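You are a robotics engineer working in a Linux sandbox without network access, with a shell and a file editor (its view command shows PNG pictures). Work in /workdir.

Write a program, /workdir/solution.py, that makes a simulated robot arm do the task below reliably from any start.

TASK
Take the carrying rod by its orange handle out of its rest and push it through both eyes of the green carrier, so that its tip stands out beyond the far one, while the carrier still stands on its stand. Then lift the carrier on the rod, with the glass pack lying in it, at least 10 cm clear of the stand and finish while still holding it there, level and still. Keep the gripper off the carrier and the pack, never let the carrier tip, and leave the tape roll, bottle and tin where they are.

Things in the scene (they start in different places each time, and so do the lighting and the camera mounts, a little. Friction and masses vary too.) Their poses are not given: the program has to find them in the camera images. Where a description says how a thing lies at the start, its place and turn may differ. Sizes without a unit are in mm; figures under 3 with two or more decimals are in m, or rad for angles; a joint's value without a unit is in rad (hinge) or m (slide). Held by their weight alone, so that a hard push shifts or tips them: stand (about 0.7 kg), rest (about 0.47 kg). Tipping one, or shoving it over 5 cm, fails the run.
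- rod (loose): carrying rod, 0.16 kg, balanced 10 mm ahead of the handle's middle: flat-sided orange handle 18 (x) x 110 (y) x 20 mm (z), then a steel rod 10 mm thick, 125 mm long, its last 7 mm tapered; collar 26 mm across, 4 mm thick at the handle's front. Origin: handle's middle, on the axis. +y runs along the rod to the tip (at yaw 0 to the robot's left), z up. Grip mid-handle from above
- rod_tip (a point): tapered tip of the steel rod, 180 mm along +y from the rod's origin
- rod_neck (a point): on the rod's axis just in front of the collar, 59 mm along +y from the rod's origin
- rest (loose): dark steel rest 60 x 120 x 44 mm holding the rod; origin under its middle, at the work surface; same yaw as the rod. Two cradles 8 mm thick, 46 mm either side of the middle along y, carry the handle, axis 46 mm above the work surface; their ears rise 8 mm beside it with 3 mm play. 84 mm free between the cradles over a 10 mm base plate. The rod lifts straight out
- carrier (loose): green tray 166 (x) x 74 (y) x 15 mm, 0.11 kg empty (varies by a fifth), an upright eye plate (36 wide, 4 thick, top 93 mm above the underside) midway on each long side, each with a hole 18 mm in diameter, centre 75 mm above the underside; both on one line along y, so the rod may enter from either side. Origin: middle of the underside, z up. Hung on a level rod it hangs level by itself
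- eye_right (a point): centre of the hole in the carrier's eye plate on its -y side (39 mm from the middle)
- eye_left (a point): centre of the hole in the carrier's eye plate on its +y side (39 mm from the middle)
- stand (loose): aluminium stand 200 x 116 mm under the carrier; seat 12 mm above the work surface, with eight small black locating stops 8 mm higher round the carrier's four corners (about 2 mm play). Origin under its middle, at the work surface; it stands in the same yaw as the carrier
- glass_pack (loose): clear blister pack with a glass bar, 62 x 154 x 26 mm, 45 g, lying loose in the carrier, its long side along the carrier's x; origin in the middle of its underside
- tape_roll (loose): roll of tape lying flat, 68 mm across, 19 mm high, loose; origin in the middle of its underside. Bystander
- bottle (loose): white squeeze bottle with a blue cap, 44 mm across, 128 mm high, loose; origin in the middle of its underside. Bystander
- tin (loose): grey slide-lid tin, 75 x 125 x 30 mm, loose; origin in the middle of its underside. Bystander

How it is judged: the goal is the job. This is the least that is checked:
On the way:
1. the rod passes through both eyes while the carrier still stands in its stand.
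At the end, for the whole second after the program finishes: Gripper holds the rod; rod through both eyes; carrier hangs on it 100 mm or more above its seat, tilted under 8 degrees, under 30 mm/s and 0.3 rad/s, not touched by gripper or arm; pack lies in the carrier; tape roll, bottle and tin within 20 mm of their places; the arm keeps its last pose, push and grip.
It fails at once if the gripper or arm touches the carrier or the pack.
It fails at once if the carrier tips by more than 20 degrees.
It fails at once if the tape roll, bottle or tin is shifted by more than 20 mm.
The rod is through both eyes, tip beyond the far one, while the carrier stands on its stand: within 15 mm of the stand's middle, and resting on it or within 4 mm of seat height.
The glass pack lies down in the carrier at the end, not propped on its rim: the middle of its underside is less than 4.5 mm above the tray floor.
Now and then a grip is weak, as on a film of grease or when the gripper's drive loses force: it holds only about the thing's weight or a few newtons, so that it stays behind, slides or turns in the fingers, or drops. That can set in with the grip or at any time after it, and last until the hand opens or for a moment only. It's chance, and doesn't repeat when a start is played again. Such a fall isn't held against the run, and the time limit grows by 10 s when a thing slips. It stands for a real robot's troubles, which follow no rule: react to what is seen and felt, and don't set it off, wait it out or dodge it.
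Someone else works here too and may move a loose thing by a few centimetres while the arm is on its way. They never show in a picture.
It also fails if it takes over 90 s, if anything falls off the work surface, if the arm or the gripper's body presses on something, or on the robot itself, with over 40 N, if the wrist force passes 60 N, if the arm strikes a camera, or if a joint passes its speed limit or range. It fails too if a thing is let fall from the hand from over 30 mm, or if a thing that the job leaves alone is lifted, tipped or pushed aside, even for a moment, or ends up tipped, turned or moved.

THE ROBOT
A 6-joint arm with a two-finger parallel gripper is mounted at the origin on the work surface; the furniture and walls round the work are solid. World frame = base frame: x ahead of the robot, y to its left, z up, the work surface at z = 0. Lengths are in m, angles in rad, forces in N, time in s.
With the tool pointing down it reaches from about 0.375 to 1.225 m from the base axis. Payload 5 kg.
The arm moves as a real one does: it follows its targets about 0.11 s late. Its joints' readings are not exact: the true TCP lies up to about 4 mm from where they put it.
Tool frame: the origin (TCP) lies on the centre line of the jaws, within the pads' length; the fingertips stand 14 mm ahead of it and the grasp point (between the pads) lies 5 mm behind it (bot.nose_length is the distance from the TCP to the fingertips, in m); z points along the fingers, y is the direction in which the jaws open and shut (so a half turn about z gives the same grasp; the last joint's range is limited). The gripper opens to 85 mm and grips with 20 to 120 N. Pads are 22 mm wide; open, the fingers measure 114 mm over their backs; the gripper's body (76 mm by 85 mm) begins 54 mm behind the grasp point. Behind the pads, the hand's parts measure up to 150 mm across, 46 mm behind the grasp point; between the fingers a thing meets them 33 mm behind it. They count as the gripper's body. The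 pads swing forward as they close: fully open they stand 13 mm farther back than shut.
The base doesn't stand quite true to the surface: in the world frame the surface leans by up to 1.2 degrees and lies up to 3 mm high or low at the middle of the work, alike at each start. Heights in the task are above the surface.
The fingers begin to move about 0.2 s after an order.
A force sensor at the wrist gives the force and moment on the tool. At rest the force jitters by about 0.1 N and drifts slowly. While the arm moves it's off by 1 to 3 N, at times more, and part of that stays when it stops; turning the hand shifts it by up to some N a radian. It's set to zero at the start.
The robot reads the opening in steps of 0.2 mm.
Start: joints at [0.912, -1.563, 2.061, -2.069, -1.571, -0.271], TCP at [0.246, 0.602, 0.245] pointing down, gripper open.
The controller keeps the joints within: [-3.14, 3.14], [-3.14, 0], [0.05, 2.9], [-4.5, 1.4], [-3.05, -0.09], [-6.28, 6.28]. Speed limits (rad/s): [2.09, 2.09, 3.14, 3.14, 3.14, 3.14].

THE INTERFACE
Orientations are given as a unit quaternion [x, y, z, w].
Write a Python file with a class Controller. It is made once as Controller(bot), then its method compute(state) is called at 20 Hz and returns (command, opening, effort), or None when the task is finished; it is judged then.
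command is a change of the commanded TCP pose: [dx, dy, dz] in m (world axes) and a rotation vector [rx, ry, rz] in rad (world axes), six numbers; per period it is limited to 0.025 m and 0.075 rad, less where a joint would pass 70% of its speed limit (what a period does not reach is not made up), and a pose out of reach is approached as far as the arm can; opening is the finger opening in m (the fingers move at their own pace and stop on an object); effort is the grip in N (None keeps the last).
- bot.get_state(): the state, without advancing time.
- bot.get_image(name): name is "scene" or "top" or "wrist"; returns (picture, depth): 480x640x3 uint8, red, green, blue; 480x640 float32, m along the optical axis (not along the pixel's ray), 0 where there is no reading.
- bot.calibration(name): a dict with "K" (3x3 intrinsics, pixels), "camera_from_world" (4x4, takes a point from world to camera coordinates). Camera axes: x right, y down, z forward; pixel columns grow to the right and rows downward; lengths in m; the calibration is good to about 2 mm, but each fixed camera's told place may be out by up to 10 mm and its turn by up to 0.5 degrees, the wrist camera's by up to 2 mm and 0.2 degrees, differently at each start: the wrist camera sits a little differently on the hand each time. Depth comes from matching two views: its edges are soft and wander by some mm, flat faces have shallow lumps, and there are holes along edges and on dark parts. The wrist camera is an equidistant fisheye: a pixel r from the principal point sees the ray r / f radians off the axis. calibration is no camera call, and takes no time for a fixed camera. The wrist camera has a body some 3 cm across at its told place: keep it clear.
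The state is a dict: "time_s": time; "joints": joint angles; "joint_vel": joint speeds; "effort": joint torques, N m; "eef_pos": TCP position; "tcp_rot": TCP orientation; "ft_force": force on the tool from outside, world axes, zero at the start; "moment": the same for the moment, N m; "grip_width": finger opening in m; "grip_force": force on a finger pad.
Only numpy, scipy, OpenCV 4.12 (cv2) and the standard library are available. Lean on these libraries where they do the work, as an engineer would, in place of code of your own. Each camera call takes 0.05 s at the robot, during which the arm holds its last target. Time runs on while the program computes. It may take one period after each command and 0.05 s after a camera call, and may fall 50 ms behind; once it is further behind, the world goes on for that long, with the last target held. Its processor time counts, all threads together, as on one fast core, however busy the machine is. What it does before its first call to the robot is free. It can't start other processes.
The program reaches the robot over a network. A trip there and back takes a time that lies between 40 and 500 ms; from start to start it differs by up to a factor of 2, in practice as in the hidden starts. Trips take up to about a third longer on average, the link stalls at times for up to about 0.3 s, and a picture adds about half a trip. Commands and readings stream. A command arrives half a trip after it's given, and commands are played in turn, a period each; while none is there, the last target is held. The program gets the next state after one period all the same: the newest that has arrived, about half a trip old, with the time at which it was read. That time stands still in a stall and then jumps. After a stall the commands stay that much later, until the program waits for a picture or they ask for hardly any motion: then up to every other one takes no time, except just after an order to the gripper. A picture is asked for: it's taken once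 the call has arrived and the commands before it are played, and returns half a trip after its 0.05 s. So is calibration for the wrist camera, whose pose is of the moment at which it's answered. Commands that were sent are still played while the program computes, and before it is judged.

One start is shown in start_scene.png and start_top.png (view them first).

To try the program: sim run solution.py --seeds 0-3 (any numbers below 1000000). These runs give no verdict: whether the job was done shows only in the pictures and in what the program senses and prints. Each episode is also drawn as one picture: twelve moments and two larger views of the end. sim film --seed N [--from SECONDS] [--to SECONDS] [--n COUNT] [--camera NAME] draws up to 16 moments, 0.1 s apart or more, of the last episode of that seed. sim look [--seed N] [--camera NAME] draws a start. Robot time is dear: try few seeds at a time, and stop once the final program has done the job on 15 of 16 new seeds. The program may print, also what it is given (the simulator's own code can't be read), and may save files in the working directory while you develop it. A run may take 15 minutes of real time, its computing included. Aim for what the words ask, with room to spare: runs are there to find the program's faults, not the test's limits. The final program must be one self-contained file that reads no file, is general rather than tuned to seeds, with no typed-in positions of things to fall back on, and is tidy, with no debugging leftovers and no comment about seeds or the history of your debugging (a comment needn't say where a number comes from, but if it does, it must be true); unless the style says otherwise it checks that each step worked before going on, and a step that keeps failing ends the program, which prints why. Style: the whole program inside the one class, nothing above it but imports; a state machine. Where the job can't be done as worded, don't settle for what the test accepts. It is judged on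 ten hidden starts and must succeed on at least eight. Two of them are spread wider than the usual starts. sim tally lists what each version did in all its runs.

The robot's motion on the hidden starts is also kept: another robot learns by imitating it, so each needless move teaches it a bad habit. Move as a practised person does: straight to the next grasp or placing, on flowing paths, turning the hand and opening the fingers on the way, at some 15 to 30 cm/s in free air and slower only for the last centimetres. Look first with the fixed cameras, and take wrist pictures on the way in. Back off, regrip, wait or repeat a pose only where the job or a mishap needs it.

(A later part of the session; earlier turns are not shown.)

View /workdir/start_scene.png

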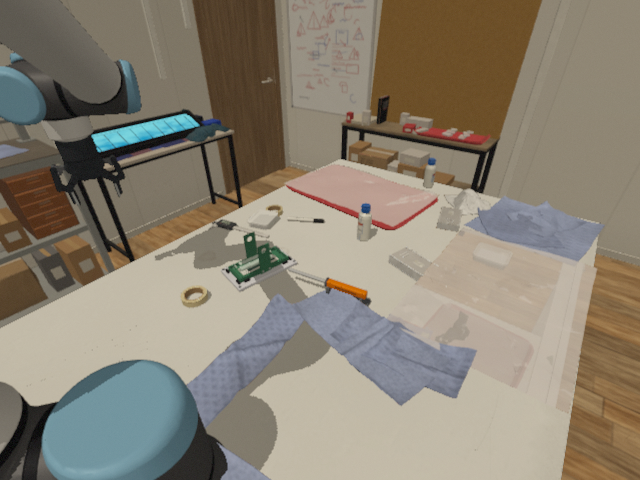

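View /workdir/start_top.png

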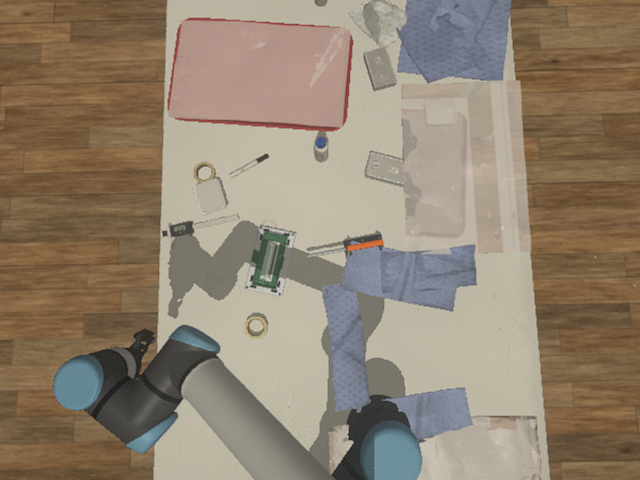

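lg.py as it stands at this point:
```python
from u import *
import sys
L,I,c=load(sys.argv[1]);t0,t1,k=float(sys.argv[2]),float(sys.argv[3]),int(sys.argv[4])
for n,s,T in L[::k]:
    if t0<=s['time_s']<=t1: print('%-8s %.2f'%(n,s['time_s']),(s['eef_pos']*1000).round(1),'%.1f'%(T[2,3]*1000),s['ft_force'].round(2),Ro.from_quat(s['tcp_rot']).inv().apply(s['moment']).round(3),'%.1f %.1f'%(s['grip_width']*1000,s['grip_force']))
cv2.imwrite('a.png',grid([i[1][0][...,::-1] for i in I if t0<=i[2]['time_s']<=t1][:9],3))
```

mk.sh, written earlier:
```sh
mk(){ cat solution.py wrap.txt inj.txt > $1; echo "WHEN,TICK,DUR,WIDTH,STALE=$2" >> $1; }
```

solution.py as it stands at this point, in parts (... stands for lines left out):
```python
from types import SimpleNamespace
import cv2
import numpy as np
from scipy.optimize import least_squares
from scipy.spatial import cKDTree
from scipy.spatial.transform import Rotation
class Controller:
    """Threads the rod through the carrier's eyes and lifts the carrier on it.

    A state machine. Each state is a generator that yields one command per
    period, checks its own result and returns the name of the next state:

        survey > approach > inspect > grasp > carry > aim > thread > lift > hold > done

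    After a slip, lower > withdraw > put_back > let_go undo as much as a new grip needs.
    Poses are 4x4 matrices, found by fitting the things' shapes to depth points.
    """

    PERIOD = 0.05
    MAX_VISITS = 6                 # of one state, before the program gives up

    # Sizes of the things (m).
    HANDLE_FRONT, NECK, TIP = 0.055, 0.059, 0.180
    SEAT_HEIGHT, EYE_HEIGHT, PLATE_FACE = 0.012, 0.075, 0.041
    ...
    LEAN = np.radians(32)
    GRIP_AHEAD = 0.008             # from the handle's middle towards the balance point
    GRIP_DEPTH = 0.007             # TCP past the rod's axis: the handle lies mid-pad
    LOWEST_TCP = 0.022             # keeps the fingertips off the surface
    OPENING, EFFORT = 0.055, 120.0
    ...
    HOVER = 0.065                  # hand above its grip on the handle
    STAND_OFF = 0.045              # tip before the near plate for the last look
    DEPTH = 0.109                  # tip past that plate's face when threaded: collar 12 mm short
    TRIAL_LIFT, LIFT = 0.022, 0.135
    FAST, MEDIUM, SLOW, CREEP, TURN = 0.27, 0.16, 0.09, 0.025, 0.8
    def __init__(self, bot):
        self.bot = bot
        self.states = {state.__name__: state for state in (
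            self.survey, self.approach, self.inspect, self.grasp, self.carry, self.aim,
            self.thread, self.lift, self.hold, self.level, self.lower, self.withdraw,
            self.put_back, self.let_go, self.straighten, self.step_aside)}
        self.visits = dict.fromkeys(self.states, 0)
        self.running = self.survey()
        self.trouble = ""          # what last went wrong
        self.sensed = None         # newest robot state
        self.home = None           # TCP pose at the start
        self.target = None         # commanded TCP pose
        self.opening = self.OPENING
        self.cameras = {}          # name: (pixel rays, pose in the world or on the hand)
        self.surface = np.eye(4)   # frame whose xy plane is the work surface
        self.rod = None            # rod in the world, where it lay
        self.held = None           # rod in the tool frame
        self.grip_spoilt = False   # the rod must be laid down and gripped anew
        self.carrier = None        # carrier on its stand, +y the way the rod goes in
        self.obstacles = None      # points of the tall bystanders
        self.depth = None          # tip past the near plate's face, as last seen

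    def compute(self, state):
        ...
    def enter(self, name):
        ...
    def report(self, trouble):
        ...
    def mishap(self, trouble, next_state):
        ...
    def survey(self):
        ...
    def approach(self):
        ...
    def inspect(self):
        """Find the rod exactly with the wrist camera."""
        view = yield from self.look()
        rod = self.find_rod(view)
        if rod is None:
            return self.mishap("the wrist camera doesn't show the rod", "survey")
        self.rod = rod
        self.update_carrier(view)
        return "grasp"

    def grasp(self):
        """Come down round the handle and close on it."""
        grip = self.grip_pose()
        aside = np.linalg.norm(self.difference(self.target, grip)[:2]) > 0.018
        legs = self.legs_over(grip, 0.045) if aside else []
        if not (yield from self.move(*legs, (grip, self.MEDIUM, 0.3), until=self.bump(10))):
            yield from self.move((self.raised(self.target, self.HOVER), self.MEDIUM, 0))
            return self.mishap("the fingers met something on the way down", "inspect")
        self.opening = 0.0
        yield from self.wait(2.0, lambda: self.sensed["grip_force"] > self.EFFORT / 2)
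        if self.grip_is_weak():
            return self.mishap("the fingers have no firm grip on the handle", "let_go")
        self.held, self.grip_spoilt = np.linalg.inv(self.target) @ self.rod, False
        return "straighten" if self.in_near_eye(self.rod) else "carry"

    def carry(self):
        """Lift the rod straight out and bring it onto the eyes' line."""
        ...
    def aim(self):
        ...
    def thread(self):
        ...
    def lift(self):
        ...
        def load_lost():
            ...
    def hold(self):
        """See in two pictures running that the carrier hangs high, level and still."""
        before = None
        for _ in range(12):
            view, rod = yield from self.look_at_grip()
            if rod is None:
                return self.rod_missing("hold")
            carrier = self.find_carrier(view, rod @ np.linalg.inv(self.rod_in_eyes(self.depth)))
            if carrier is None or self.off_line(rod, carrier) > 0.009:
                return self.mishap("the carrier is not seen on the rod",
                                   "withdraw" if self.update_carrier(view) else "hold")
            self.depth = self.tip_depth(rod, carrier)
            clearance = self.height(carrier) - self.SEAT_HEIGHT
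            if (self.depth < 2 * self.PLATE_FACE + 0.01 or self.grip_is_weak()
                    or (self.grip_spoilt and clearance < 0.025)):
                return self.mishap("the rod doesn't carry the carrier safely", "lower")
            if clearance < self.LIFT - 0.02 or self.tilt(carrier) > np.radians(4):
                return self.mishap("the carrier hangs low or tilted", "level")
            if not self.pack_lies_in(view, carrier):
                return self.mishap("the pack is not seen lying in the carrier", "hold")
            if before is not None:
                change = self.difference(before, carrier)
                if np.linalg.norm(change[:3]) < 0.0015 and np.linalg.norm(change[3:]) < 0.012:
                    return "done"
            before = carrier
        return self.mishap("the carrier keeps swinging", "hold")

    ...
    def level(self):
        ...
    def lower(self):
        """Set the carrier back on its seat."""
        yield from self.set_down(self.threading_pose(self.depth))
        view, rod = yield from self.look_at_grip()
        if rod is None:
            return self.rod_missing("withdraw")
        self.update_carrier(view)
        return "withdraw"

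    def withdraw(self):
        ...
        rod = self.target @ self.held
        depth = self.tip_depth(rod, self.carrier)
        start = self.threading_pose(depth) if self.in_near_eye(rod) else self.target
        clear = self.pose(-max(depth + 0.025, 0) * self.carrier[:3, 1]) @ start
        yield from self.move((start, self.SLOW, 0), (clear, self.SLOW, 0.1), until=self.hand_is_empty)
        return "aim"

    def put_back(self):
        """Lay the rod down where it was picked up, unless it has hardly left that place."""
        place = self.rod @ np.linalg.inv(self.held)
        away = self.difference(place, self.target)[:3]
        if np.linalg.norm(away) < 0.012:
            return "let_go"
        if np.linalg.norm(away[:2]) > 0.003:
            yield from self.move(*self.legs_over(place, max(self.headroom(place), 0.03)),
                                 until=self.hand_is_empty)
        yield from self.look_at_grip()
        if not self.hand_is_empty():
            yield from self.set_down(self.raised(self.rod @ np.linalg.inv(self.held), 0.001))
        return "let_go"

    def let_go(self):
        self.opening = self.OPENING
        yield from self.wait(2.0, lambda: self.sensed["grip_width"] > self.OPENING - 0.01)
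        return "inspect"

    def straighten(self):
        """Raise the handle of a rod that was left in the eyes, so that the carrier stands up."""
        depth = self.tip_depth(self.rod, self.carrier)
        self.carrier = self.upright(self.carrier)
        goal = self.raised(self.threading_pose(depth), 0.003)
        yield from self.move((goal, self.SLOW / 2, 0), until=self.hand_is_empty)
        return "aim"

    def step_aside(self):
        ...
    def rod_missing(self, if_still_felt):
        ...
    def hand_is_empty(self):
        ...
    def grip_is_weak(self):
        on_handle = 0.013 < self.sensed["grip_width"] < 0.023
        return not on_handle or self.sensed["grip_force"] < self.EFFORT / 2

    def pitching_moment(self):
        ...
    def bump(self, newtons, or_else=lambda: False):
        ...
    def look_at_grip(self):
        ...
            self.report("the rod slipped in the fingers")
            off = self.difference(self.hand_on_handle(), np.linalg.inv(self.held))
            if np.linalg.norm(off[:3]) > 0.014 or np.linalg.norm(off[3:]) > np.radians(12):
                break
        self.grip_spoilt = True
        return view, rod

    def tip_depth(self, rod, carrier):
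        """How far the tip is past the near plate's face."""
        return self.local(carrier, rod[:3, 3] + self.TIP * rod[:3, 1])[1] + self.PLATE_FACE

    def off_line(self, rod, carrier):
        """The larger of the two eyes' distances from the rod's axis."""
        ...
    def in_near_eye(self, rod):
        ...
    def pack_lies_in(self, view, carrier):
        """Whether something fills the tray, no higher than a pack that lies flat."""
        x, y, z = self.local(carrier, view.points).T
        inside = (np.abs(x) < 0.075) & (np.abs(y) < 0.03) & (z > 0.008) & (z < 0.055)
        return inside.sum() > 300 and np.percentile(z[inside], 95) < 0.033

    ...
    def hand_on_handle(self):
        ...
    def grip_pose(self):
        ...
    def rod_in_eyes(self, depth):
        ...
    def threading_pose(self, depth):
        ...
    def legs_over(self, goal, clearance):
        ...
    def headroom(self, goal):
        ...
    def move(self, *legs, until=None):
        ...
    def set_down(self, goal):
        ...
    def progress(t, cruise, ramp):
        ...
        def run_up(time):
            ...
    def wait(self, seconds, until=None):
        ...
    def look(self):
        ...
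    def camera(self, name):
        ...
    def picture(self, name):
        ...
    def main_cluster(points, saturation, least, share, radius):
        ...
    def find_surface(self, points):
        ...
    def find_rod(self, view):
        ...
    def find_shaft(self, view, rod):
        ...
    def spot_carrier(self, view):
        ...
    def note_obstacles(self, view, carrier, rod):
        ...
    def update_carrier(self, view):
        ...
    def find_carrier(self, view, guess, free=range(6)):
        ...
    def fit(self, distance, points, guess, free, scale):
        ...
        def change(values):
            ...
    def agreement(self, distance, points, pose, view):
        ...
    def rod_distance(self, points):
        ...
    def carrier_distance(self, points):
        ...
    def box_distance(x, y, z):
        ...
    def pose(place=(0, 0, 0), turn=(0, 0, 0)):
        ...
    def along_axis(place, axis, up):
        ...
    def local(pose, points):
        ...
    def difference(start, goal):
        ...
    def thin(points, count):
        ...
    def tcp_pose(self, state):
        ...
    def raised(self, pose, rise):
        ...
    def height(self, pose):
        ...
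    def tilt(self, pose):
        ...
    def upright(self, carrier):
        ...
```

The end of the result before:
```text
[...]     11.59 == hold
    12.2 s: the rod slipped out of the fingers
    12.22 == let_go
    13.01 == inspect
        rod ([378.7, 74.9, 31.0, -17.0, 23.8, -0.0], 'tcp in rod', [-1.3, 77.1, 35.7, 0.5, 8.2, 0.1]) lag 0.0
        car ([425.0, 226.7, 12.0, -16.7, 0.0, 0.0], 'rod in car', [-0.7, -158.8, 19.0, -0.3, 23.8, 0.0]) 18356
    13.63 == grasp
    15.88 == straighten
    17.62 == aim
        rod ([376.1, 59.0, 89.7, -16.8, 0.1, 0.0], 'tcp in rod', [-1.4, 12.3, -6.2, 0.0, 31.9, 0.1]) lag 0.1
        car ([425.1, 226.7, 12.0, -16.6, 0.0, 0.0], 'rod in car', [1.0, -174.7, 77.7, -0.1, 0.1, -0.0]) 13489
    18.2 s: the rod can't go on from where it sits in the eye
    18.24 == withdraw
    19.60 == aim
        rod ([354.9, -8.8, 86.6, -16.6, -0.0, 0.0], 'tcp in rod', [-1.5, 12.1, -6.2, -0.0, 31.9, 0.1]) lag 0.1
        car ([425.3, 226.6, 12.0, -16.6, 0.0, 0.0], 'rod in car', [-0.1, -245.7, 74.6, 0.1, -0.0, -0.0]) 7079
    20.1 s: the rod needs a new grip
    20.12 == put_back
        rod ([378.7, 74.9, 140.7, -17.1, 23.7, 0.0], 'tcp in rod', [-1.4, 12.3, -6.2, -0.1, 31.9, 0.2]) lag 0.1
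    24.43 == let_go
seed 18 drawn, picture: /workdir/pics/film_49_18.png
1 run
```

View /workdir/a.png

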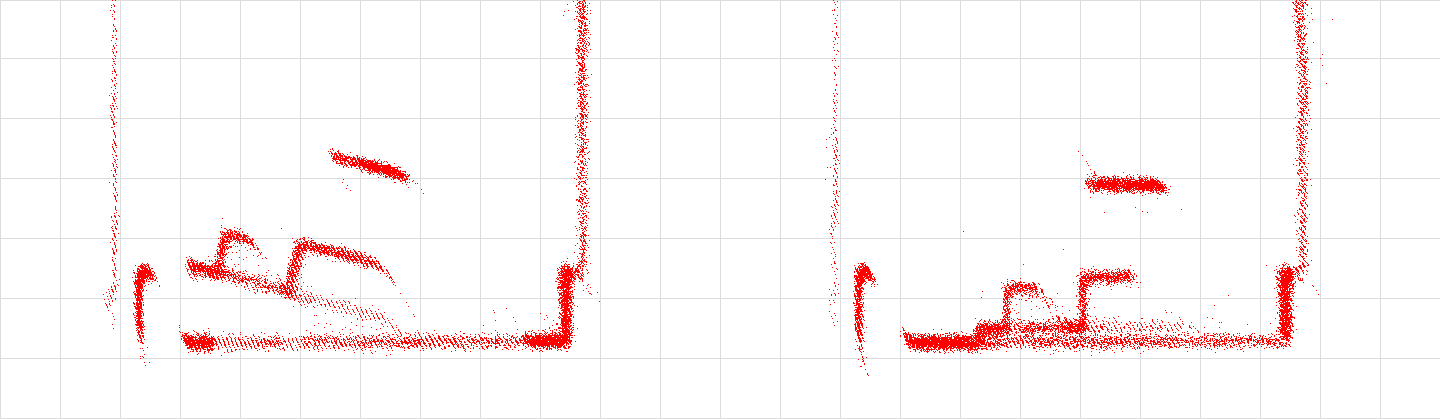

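```bash
cd /workdir; python3 lg.py 5498287828 15.4 20.5 4; echo; python3 lg.py 5498287828 22.6 25 2; python3 lg.py 5446571244 11 17 1000; cp a.png b.png; python3 lg.py 5498287828 11 25 1000; python3 -c "
import cv2,numpy as np
cv2.imwrite('a.png',np.vstack([cv2.imread('b.png')[:480],cv2.imread('a.png')]))"
```

View /workdir/a.png

```text
grasp    15.57 [382.4  87.7  30.2] 30.0 [0.21 0.1  0.16] [-0.014 -1.69   0.002] 54.9 0.0
grasp    15.78 [382.4  87.7  30. ] 30.0 [0.04 0.2  0.25] [ 0.002 -1.674  0.014] 30.5 0.0
straighten 15.98 [382.4  87.6  30. ] 30.5 [-1.05 -0.2   4.77] [ 0.269 -0.762  0.016] 16.5 116.9
straighten 16.07 [382.4  87.6  30. ] 35.5 [-1.1  -0.19  4.52] [ 0.277 -0.85  -0.01 ] 16.5 116.9
straighten 16.38 [382.3  87.6  30.1] 44.0 [-0.13 -0.21 -0.88] [ 0.006 -1.896  0.003] 17.2 55.7
straighten 16.57 [382.1  86.9  32.5] 52.6 [ 0.11 -0.45 -1.67] [-0.003 -2.058  0.007] 17.2 55.7
straighten 16.77 [381.5  84.9  39.2] 61.2 [-0.05 -0.46 -2.26] [-0.011 -1.95   0.002] 17.2 55.7
straighten 16.94 [380.9  82.8  46.7] 69.8 [-0.28  0.33 -1.63] [-0.022 -1.846  0.001] 17.2 55.7
straighten 17.18 [380.1  79.8  57. ] 78.2 [ 0.08  0.   -1.68] [-0.019 -1.692 -0.006] 17.2 55.7
straighten 17.38 [379.3  77.3  65.6] 83.3 [ 0.46  0.08 -1.35] [-0.005 -1.578 -0.011] 17.2 55.7
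straighten 17.57 [378.7  75.   73.5] 83.8 [-0.16  0.8  -1.61] [-0.003 -1.452 -0.005] 17.2 55.7
withdraw 17.71 [378.2  73.4  79.1] 83.6 [ 0.05  0.21 -1.27] [ 0.013 -1.338 -0.013] 17.2 55.7
withdraw 18.42 [377.8  72.   83.8] 81.0 [ 0.16 -0.17 -1.66] [-0.004 -1.299 -0.001] 17.2 55.7
withdraw 18.63 [377.6  72.   82.9] 81.1 [ 0.2 -0.  -1.3] [-0.005 -1.285  0.006] 17.2 55.7
withdraw 18.82 [376.4  71.3  81. ] 81.2 [ 0.25  0.21 -1.47] [ 0.018 -1.251  0.008] 17.2 55.7
withdraw 19.02 [373.9  62.9  81. ] 81.4 [ 0.44  0.51 -1.23] [ 0.007 -1.246  0.009] 17.2 55.7
withdraw 19.18 [370.1  49.6  81.1] 81.5 [ 0.76  0.24 -1.59] [-0.002 -1.295 -0.009] 17.2 55.7
withdraw 19.45 [363.2  26.6  81.3] 81.5 [ 0.42 -0.05 -1.18] [ 0.007 -1.294  0.01 ] 17.2 55.7
aim      19.65 [358.6  11.1  81.4] 81.5 [-0.18 -0.65 -1.55] [ 0.003 -1.349  0.012] 17.2 55.7
put_back 20.27 [356.4   4.   81.4] 84.2 [ 0.3   0.01 -1.49] [ 0.005 -1.299  0.007] 17.2 55.7
put_back 20.46 [356.4   4.   81.5] 105.8 [ 0.26  0.03 -1.53] [-0.006 -1.299  0.011] 17.2 55.7

put_back 22.68 [380.4  89.5 138.3] 110.8 [ 0.2   0.22 -0.94] [-0.01  -1.999  0.008] 17.2 55.8
put_back 22.72 [380.4  89.5 137.3] 101.8 [ 0.21  0.17 -1.05] [-0.004 -1.963  0.002] 17.2 55.8
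put_back 22.88 [380.5  89.3 128. ] 92.8 [-0.12 -0.19 -0.97] [ 0.009 -1.987 -0.002] 17.2 55.8
put_back 22.98 [380.5  89.3 119.7] 83.8 [ 0.01  0.4  -1.32] [-0.007 -2.027  0.005] 17.2 55.8
put_back 23.06 [380.6  89.3 113. ] 74.8 [ 0.86  0.8  -1.69] [-0.001 -2.035 -0.007] 17.2 55.8
put_back 23.18 [380.7  89.2 102.6] 65.8 [-0.5   0.25 -1.45] [-0.006 -2.022 -0.002] 17.2 55.8
put_back 23.24 [380.7  89.1  96.6] 57.3 [-0.45 -0.11 -1.53] [-0.01  -2.031 -0.007] 17.2 55.8
put_back 23.39 [380.8  89.1  83.3] 51.1 [ 0.35  0.15 -1.57] [-0.01  -2.047  0.005] 17.2 55.8
put_back 23.48 [380.9  88.9  75.7] 47.8 [-0.47 -0.06 -2.01] [-0.001 -2.145  0.005] 17.2 55.8
put_back 23.59 [380.9  88.9  67.6] 46.8 [ 0.29 -0.53 -0.43] [ 0.012 -2.023  0.015] 17.2 55.8
put_back 23.67 [381.   88.9  61.5] 45.3 [ 0.14  0.28 -0.96] [ 0.005 -2.064 -0.012] 17.2 55.8
put_back 23.76 [381.   88.9  54.9] 42.8 [ 0.34 -0.7  -1.21] [ 0.01  -1.939  0.006] 17.2 55.5
put_back 23.88 [381.   88.9  49.5] 40.3 [ 0.31 -0.21 -1.51] [ 0.002 -1.933 -0.001] 17.2 54.6
put_back 23.98 [381.   88.9  47.3] 37.8 [ 0.13 -0.33 -1.16] [ 0.006 -1.922 -0.007] 17.2 54.2
put_back 24.07 [381.   88.8  46. ] 35.3 [ 0.08 -0.4  -0.72] [ 0.007 -1.881  0.001] 17.2 53.9
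put_back 24.16 [381.1  88.8  44.2] 32.8 [ 0.37 -0.18 -0.55] [-0.001 -1.896 -0.013] 17.2 53.2
Traceback (most recent call last):
  File "/workdir/lg.py", line 6, in <module>
    cv2.imwrite('a.png',grid([i[1][0][...,::-1] for i in I if t0<=i[2]['time_s']<=t1][:9],3))
                        ~~~~^^^^^^^^^^^^^^^^^^^^^^^^^^^^^^^^^^^^^^^^^^^^^^^^^^^^^^^^^^^^^^^^
  File "/workdir/u.py", line 6, in grid
    return np.vstack([np.hstack(L[i:i+c]) for i in range(0,len(L),c)])
           ~~~~~~~~~^^^^^^^^^^^^^^^^^^^^^^^^^^^^^^^^^^^^^^^^^^^^^^^^^^
ValueError: need at least one array to concatenate
```

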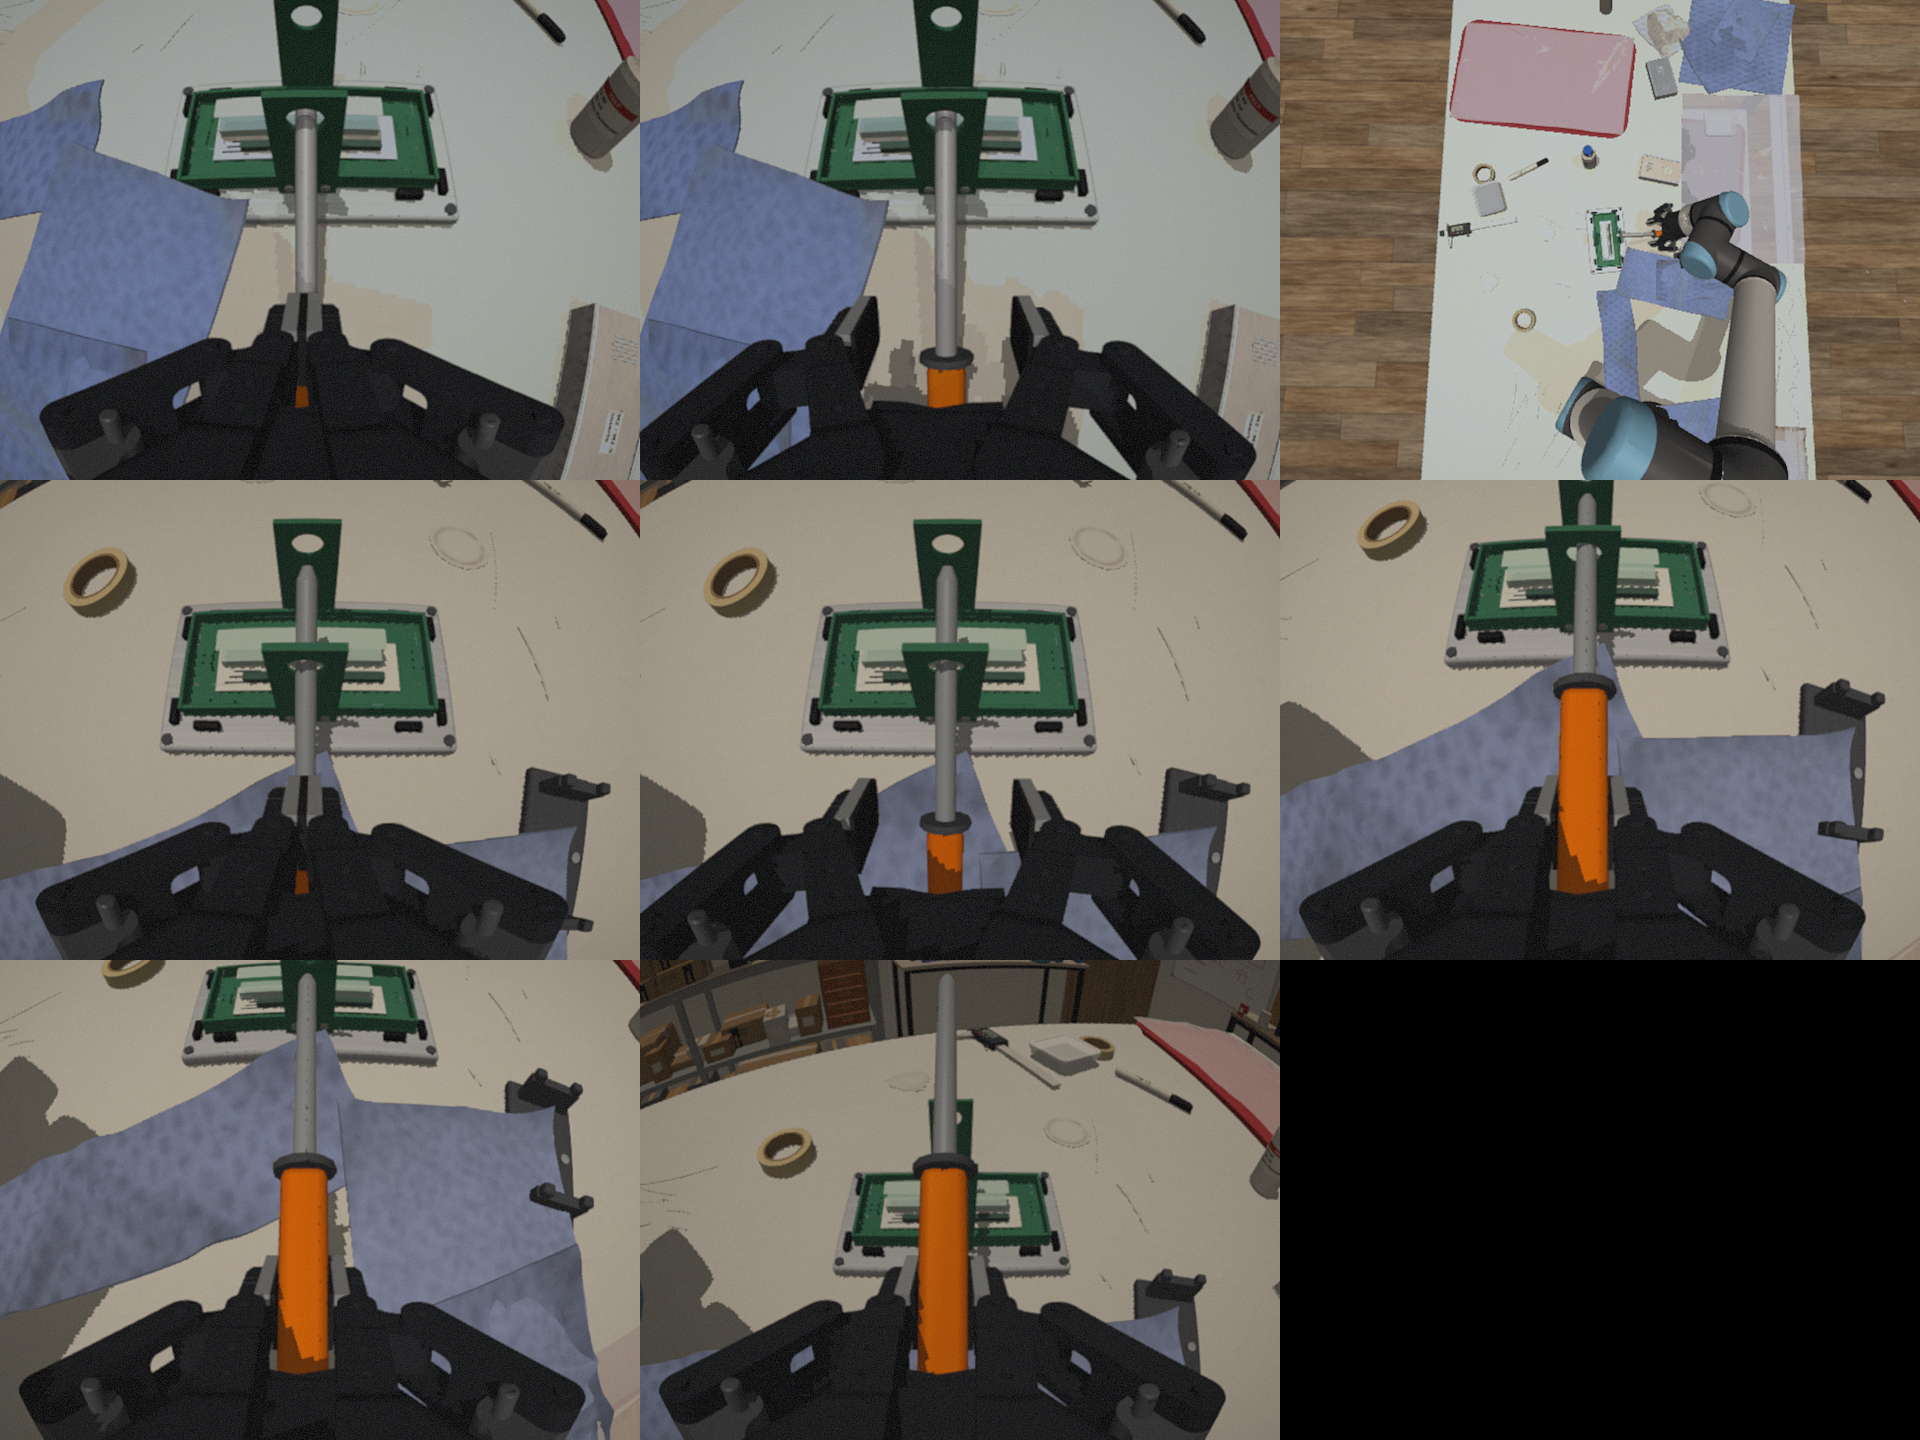

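```bash
cd /workdir; python3 - <<'E'
s=open('solution.py').read()
def between(a,b,new):
    global s
    i=s.index(a);j=s.index(b,i);s=s[:i]+new+s[j:]
def rep(a,b):
    global s
    assert a in s,a
    s=s.replace(a,b)
between('    def put_back','    def straighten','''    def put_back(self):
        """Lay the rod in its rest, unless it has hardly left the place where it lay."""
        if self.carried_from(self.rod) < 0.012:
            return "let_go"
        place = self.rest @ np.linalg.inv(self.held)
        if np.linalg.norm(self.difference(self.target, place)[:2]) > 0.003:
            yield from self.move(*self.legs_over(place, max(self.headroom(place), 0.03)),
                                 until=self.hand_is_empty)
        yield from self.look_at_grip()
        if not self.hand_is_empty():
            yield from self.set_down(self.raised(self.rest @ np.linalg.inv(self.held), 0.002))
        return "let_go"

    def let_go(self):
        """Open the fingers. A fallen handle lies hidden under the hand: draw back to see it."""
        self.opening = self.OPENING
        if self.hand_is_empty() and self.carried_from(self.rod) > 0.07:
            back = self.pose(-0.05 * (self.target @ self.held)[:3, 1]) @ self.target
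            yield from self.move((self.raised(back, 0.015), self.MEDIUM, 0))
        yield from self.wait(2.0, lambda: self.sensed["grip_width"] > self.OPENING - 0.01)
        return "inspect"

''')
rep('''    def tip_depth''','''    def carried_from(self, place):
        return np.linalg.norm(self.difference(place, self.target @ self.held)[:3])

    def tip_depth''')
between('        yield from self.wait(2.0, lambda: self.sensed["grip_force"]','        return "straighten"','''        self.held, self.grip_spoilt = np.linalg.inv(self.target) @ self.rod, False
        yield from self.wait(2.0, lambda: self.hand_is_empty() or not self.grip_is_weak())
        if self.grip_is_weak():
            return self.mishap("the fingers have no firm grip on the handle", "let_go")
''')
rep('< self.EFFORT / 2','< 0.8 * self.EFFORT')
rep('''        self.rod = rod
''','''        self.rod = rod
        if self.rest is None or (abs(self.height(rod) - self.height(self.rest)) < 0.002
                                 and self.tilt(rod) < np.radians(1)):
            self.rest = rod
''')
rep('''        self.held = None ''','''        self.rest = None           # rod in the world, as last seen in its rest
        self.held = None ''')
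between('            if (self.depth < 2 *','                return self.mishap("the carrier hangs low','''            astray = clearance < self.LIFT - 0.02 or self.tilt(carrier) > np.radians(4)
            yielding = self.grip_is_weak() or (self.grip_spoilt and clearance < 0.025)
            if self.depth < 2 * self.PLATE_FACE + 0.01 or (astray and yielding):
                return self.mishap("the rod doesn't carry the carrier safely", "lower")
            if astray:
''')
rep('''            if astray:
''','''            if clearance < 0.004:
                self.grip_spoilt = self.visits["lift"] % 2 == 0
                return self.mishap("the carrier has not left its seat", "thread")
            if astray:
''') if False else None
rep('95) < 0.033','95) < 0.0318')
rep('''    After a slip, lower > withdraw > put_back > let_go undo as much as a new grip needs.
''','''    After a slip, lower > withdraw > put_back > let_go undo as much as a new grip needs.
    A state that has to be entered too often ends the program.
''')
# a rod that turned in the fingers while the carrier stayed down must not be lifted further
rep('''        before = None
        for _ in range(12):''','''        before, held = None, self.held
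        for _ in range(12):''')
rep('''            yielding = self.grip_is_weak() or (self.grip_spoilt and clearance < 0.025)
''','''            turned = np.linalg.norm(self.difference(held, self.held)[3:]) > np.radians(2)
            yielding = self.grip_is_weak() or (turned and clearance < 0.025)
''')
rep('''        """Set the carrier back on its seat."""
''','''        """Set the carrier back on its seat, to grip the rod anew."""
        self.grip_spoilt = True
''')
open('solution.py','w').write(s)
E
. ./mk.sh; mk devA.py "'lift',2,4,.019,0"; sim run devA.py --seeds 18-19 > logA; grep -v -e 'car None' -e '  car (' logA | cut -c1-130
```

```text
seed 18: ran (23.52 s, 0.18 s of it while the program computed)
  peaks (forces smoothed over 0.04 s; joint_speed as a share of its limit): {'wrist_N': 6.4, 'joint_speed': 0.41}
  printed:
    id 5889914912
        rod ([554.7, 53.6, 44.0, -31.2, 1.0, 0.0], 'tcp in rod', [-546.4, 310.7, 209.5, 9.0, -0.6, 0.6]) lag 0.0
    0.35 == approach
    3.46 == inspect
        rod ([549.9, 45.1, 45.9, -30.4, 0.1, 0.0], 'tcp in rod', [1.0, 21.0, 57.1, -1.2, 33.2, 0.6]) lag 0.0
    4.42 == grasp
    6.12 == carry
    7.70 == aim
        rod ([350.6, -32.8, 86.1, -16.6, -0.1, 0.0], 'tcp in rod', [-1.4, 12.4, -6.4, -0.1, 32.0, 0.1]) lag 0.1
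    8.28 == thread
        rod ([391.9, 117.0, 87.9, -16.7, 0.0, -0.0], 'tcp in rod', [-1.4, 12.2, -6.4, 0.1, 32.1, -0.2]) lag 0.1
    11.09 == lift
    INJECT 11.2
    11.8 s: the grip doesn't bear the carrier's weight
    11.75 == hold
    12.3 s: the rod slipped out of the fingers
    12.35 == let_go
    13.13 == inspect
        rod ([380.0, 81.5, 33.6, -17.5, 27.6, 0.0], 'tcp in rod', [-0.5, 35.5, 68.6, 0.6, 4.4, 0.4]) lag 0.0
    13.70 == grasp
    15.66 == straighten
    17.25 == aim
        rod ([385.6, 90.2, 89.7, -16.7, 0.0, 0.0], 'tcp in rod', [-1.4, 11.8, -5.8, 0.0, 32.1, -0.0]) lag 0.1
    17.83 == thread
        rod ([391.3, 118.8, 87.3, -17.4, -0.1, 0.0], 'tcp in rod', [-1.0, 11.8, -5.8, 0.2, 32.1, -0.0]) lag 0.1
    19.02 == lift
    20.99 == hold
        rod ([391.6, 118.6, 221.5, -17.1, -0.2, -0.0], 'tcp in rod', [-1.2, 11.9, -5.8, 0.1, 32.3, -0.1]) lag 0.3
        rod ([391.7, 118.4, 221.5, -17.1, -0.1, -0.0], 'tcp in rod', [-1.3, 11.9, -5.7, 0.1, 32.2, -0.1]) lag 0.3
    22.07 == done
    Done: the carrier hangs on the rod, level and still.
seed 19: ran (26.85 s, 0.1 s of it while the program computed)
  peaks (forces smoothed over 0.04 s; joint_speed as a share of its limit): {'wrist_N': 6.05, 'joint_speed': 0.34}
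  printed:
    id 5889914753
        rod ([637.5, 61.9, 44.4, 28.6, 0.8, 0.0], 'tcp in rod', [-85.3, 661.5, 199.6, -50.9, -0.0, -0.1]) lag 0.0
    0.28 == approach
    3.62 == inspect
        rod ([627.9, 49.8, 46.1, 28.5, -0.0, -0.0], 'tcp in rod', [14.1, 17.0, 58.4, 0.2, 33.2, -0.1]) lag 0.0
    4.41 == grasp
    6.07 == carry
    6.3 s: the grip gave way
    6.31 == put_back
    6.31 == let_go
    7.05 == inspect
        rod ([628.3, 48.7, 46.1, 28.4, 0.0, -0.0], 'tcp in rod', [0.1, 12.9, 5.6, 0.2, 31.9, -0.0]) lag 0.0
    7.58 == grasp
    8.69 == carry
    10.49 == aim
        rod ([462.9, 81.4, 87.0, -17.4, -0.0, 0.0], 'tcp in rod', [-0.1, 12.0, -5.7, -0.1, 32.0, 0.2]) lag 0.1
    10.96 == thread
        rod ([506.8, 230.2, 88.4, -17.8, 0.0, -0.0], 'tcp in rod', [-0.1, 11.8, -5.8, 0.1, 32.1, -0.1]) lag 0.2
    13.73 == lift
    INJECT 13.8083
    14.3 s: the grip doesn't bear the carrier's weight
    14.28 == hold
    14.8 s: the rod slipped out of the fingers
    14.79 == let_go
    15.57 == inspect
        rod ([493.6, 189.5, 31.2, -17.4, 24.2, 0.0], 'tcp in rod', [0.1, 36.0, 68.8, -0.0, 7.8, -0.0]) lag 0.0
    16.23 == grasp
    17.92 == straighten
    19.61 == aim
        rod ([487.8, 171.7, 84.5, -17.6, 2.4, 0.0], 'tcp in rod', [0.0, 14.5, -1.1, 0.1, 29.7, 0.0]) lag 0.1
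    20.2 s: the rod slipped in the fingers
        rod ([488.1, 171.8, 84.4, -17.5, 2.4, 0.0], 'tcp in rod', [-0.1, 14.3, -1.1, 0.0, 29.6, 0.0]) lag 0.2
    20.73 == thread
        rod ([506.8, 232.6, 87.5, -17.7, 0.1, 0.0], 'tcp in rod', [-0.1, 13.9, -1.1, 0.1, 29.6, -0.0]) lag 0.2
    22.38 == lift
    24.38 == hold
        rod ([506.3, 232.6, 221.9, -17.7, -0.2, 0.0], 'tcp in rod', [-0.1, 14.0, -1.1, 0.2, 29.8, -0.0]) lag 0.4
        rod ([506.2, 232.8, 222.0, -17.8, -0.2, -0.0], 'tcp in rod', [0.1, 13.9, -1.1, 0.3, 29.8, -0.0]) lag 0.4
    25.43 == done
    Done: the carrier hangs on the rod, level and still.
seed 18 drawn, picture: /workdir/pics/film_51_18.png
seed 19 drawn, picture: /workdir/pics/film_51_19.png
2 run
```

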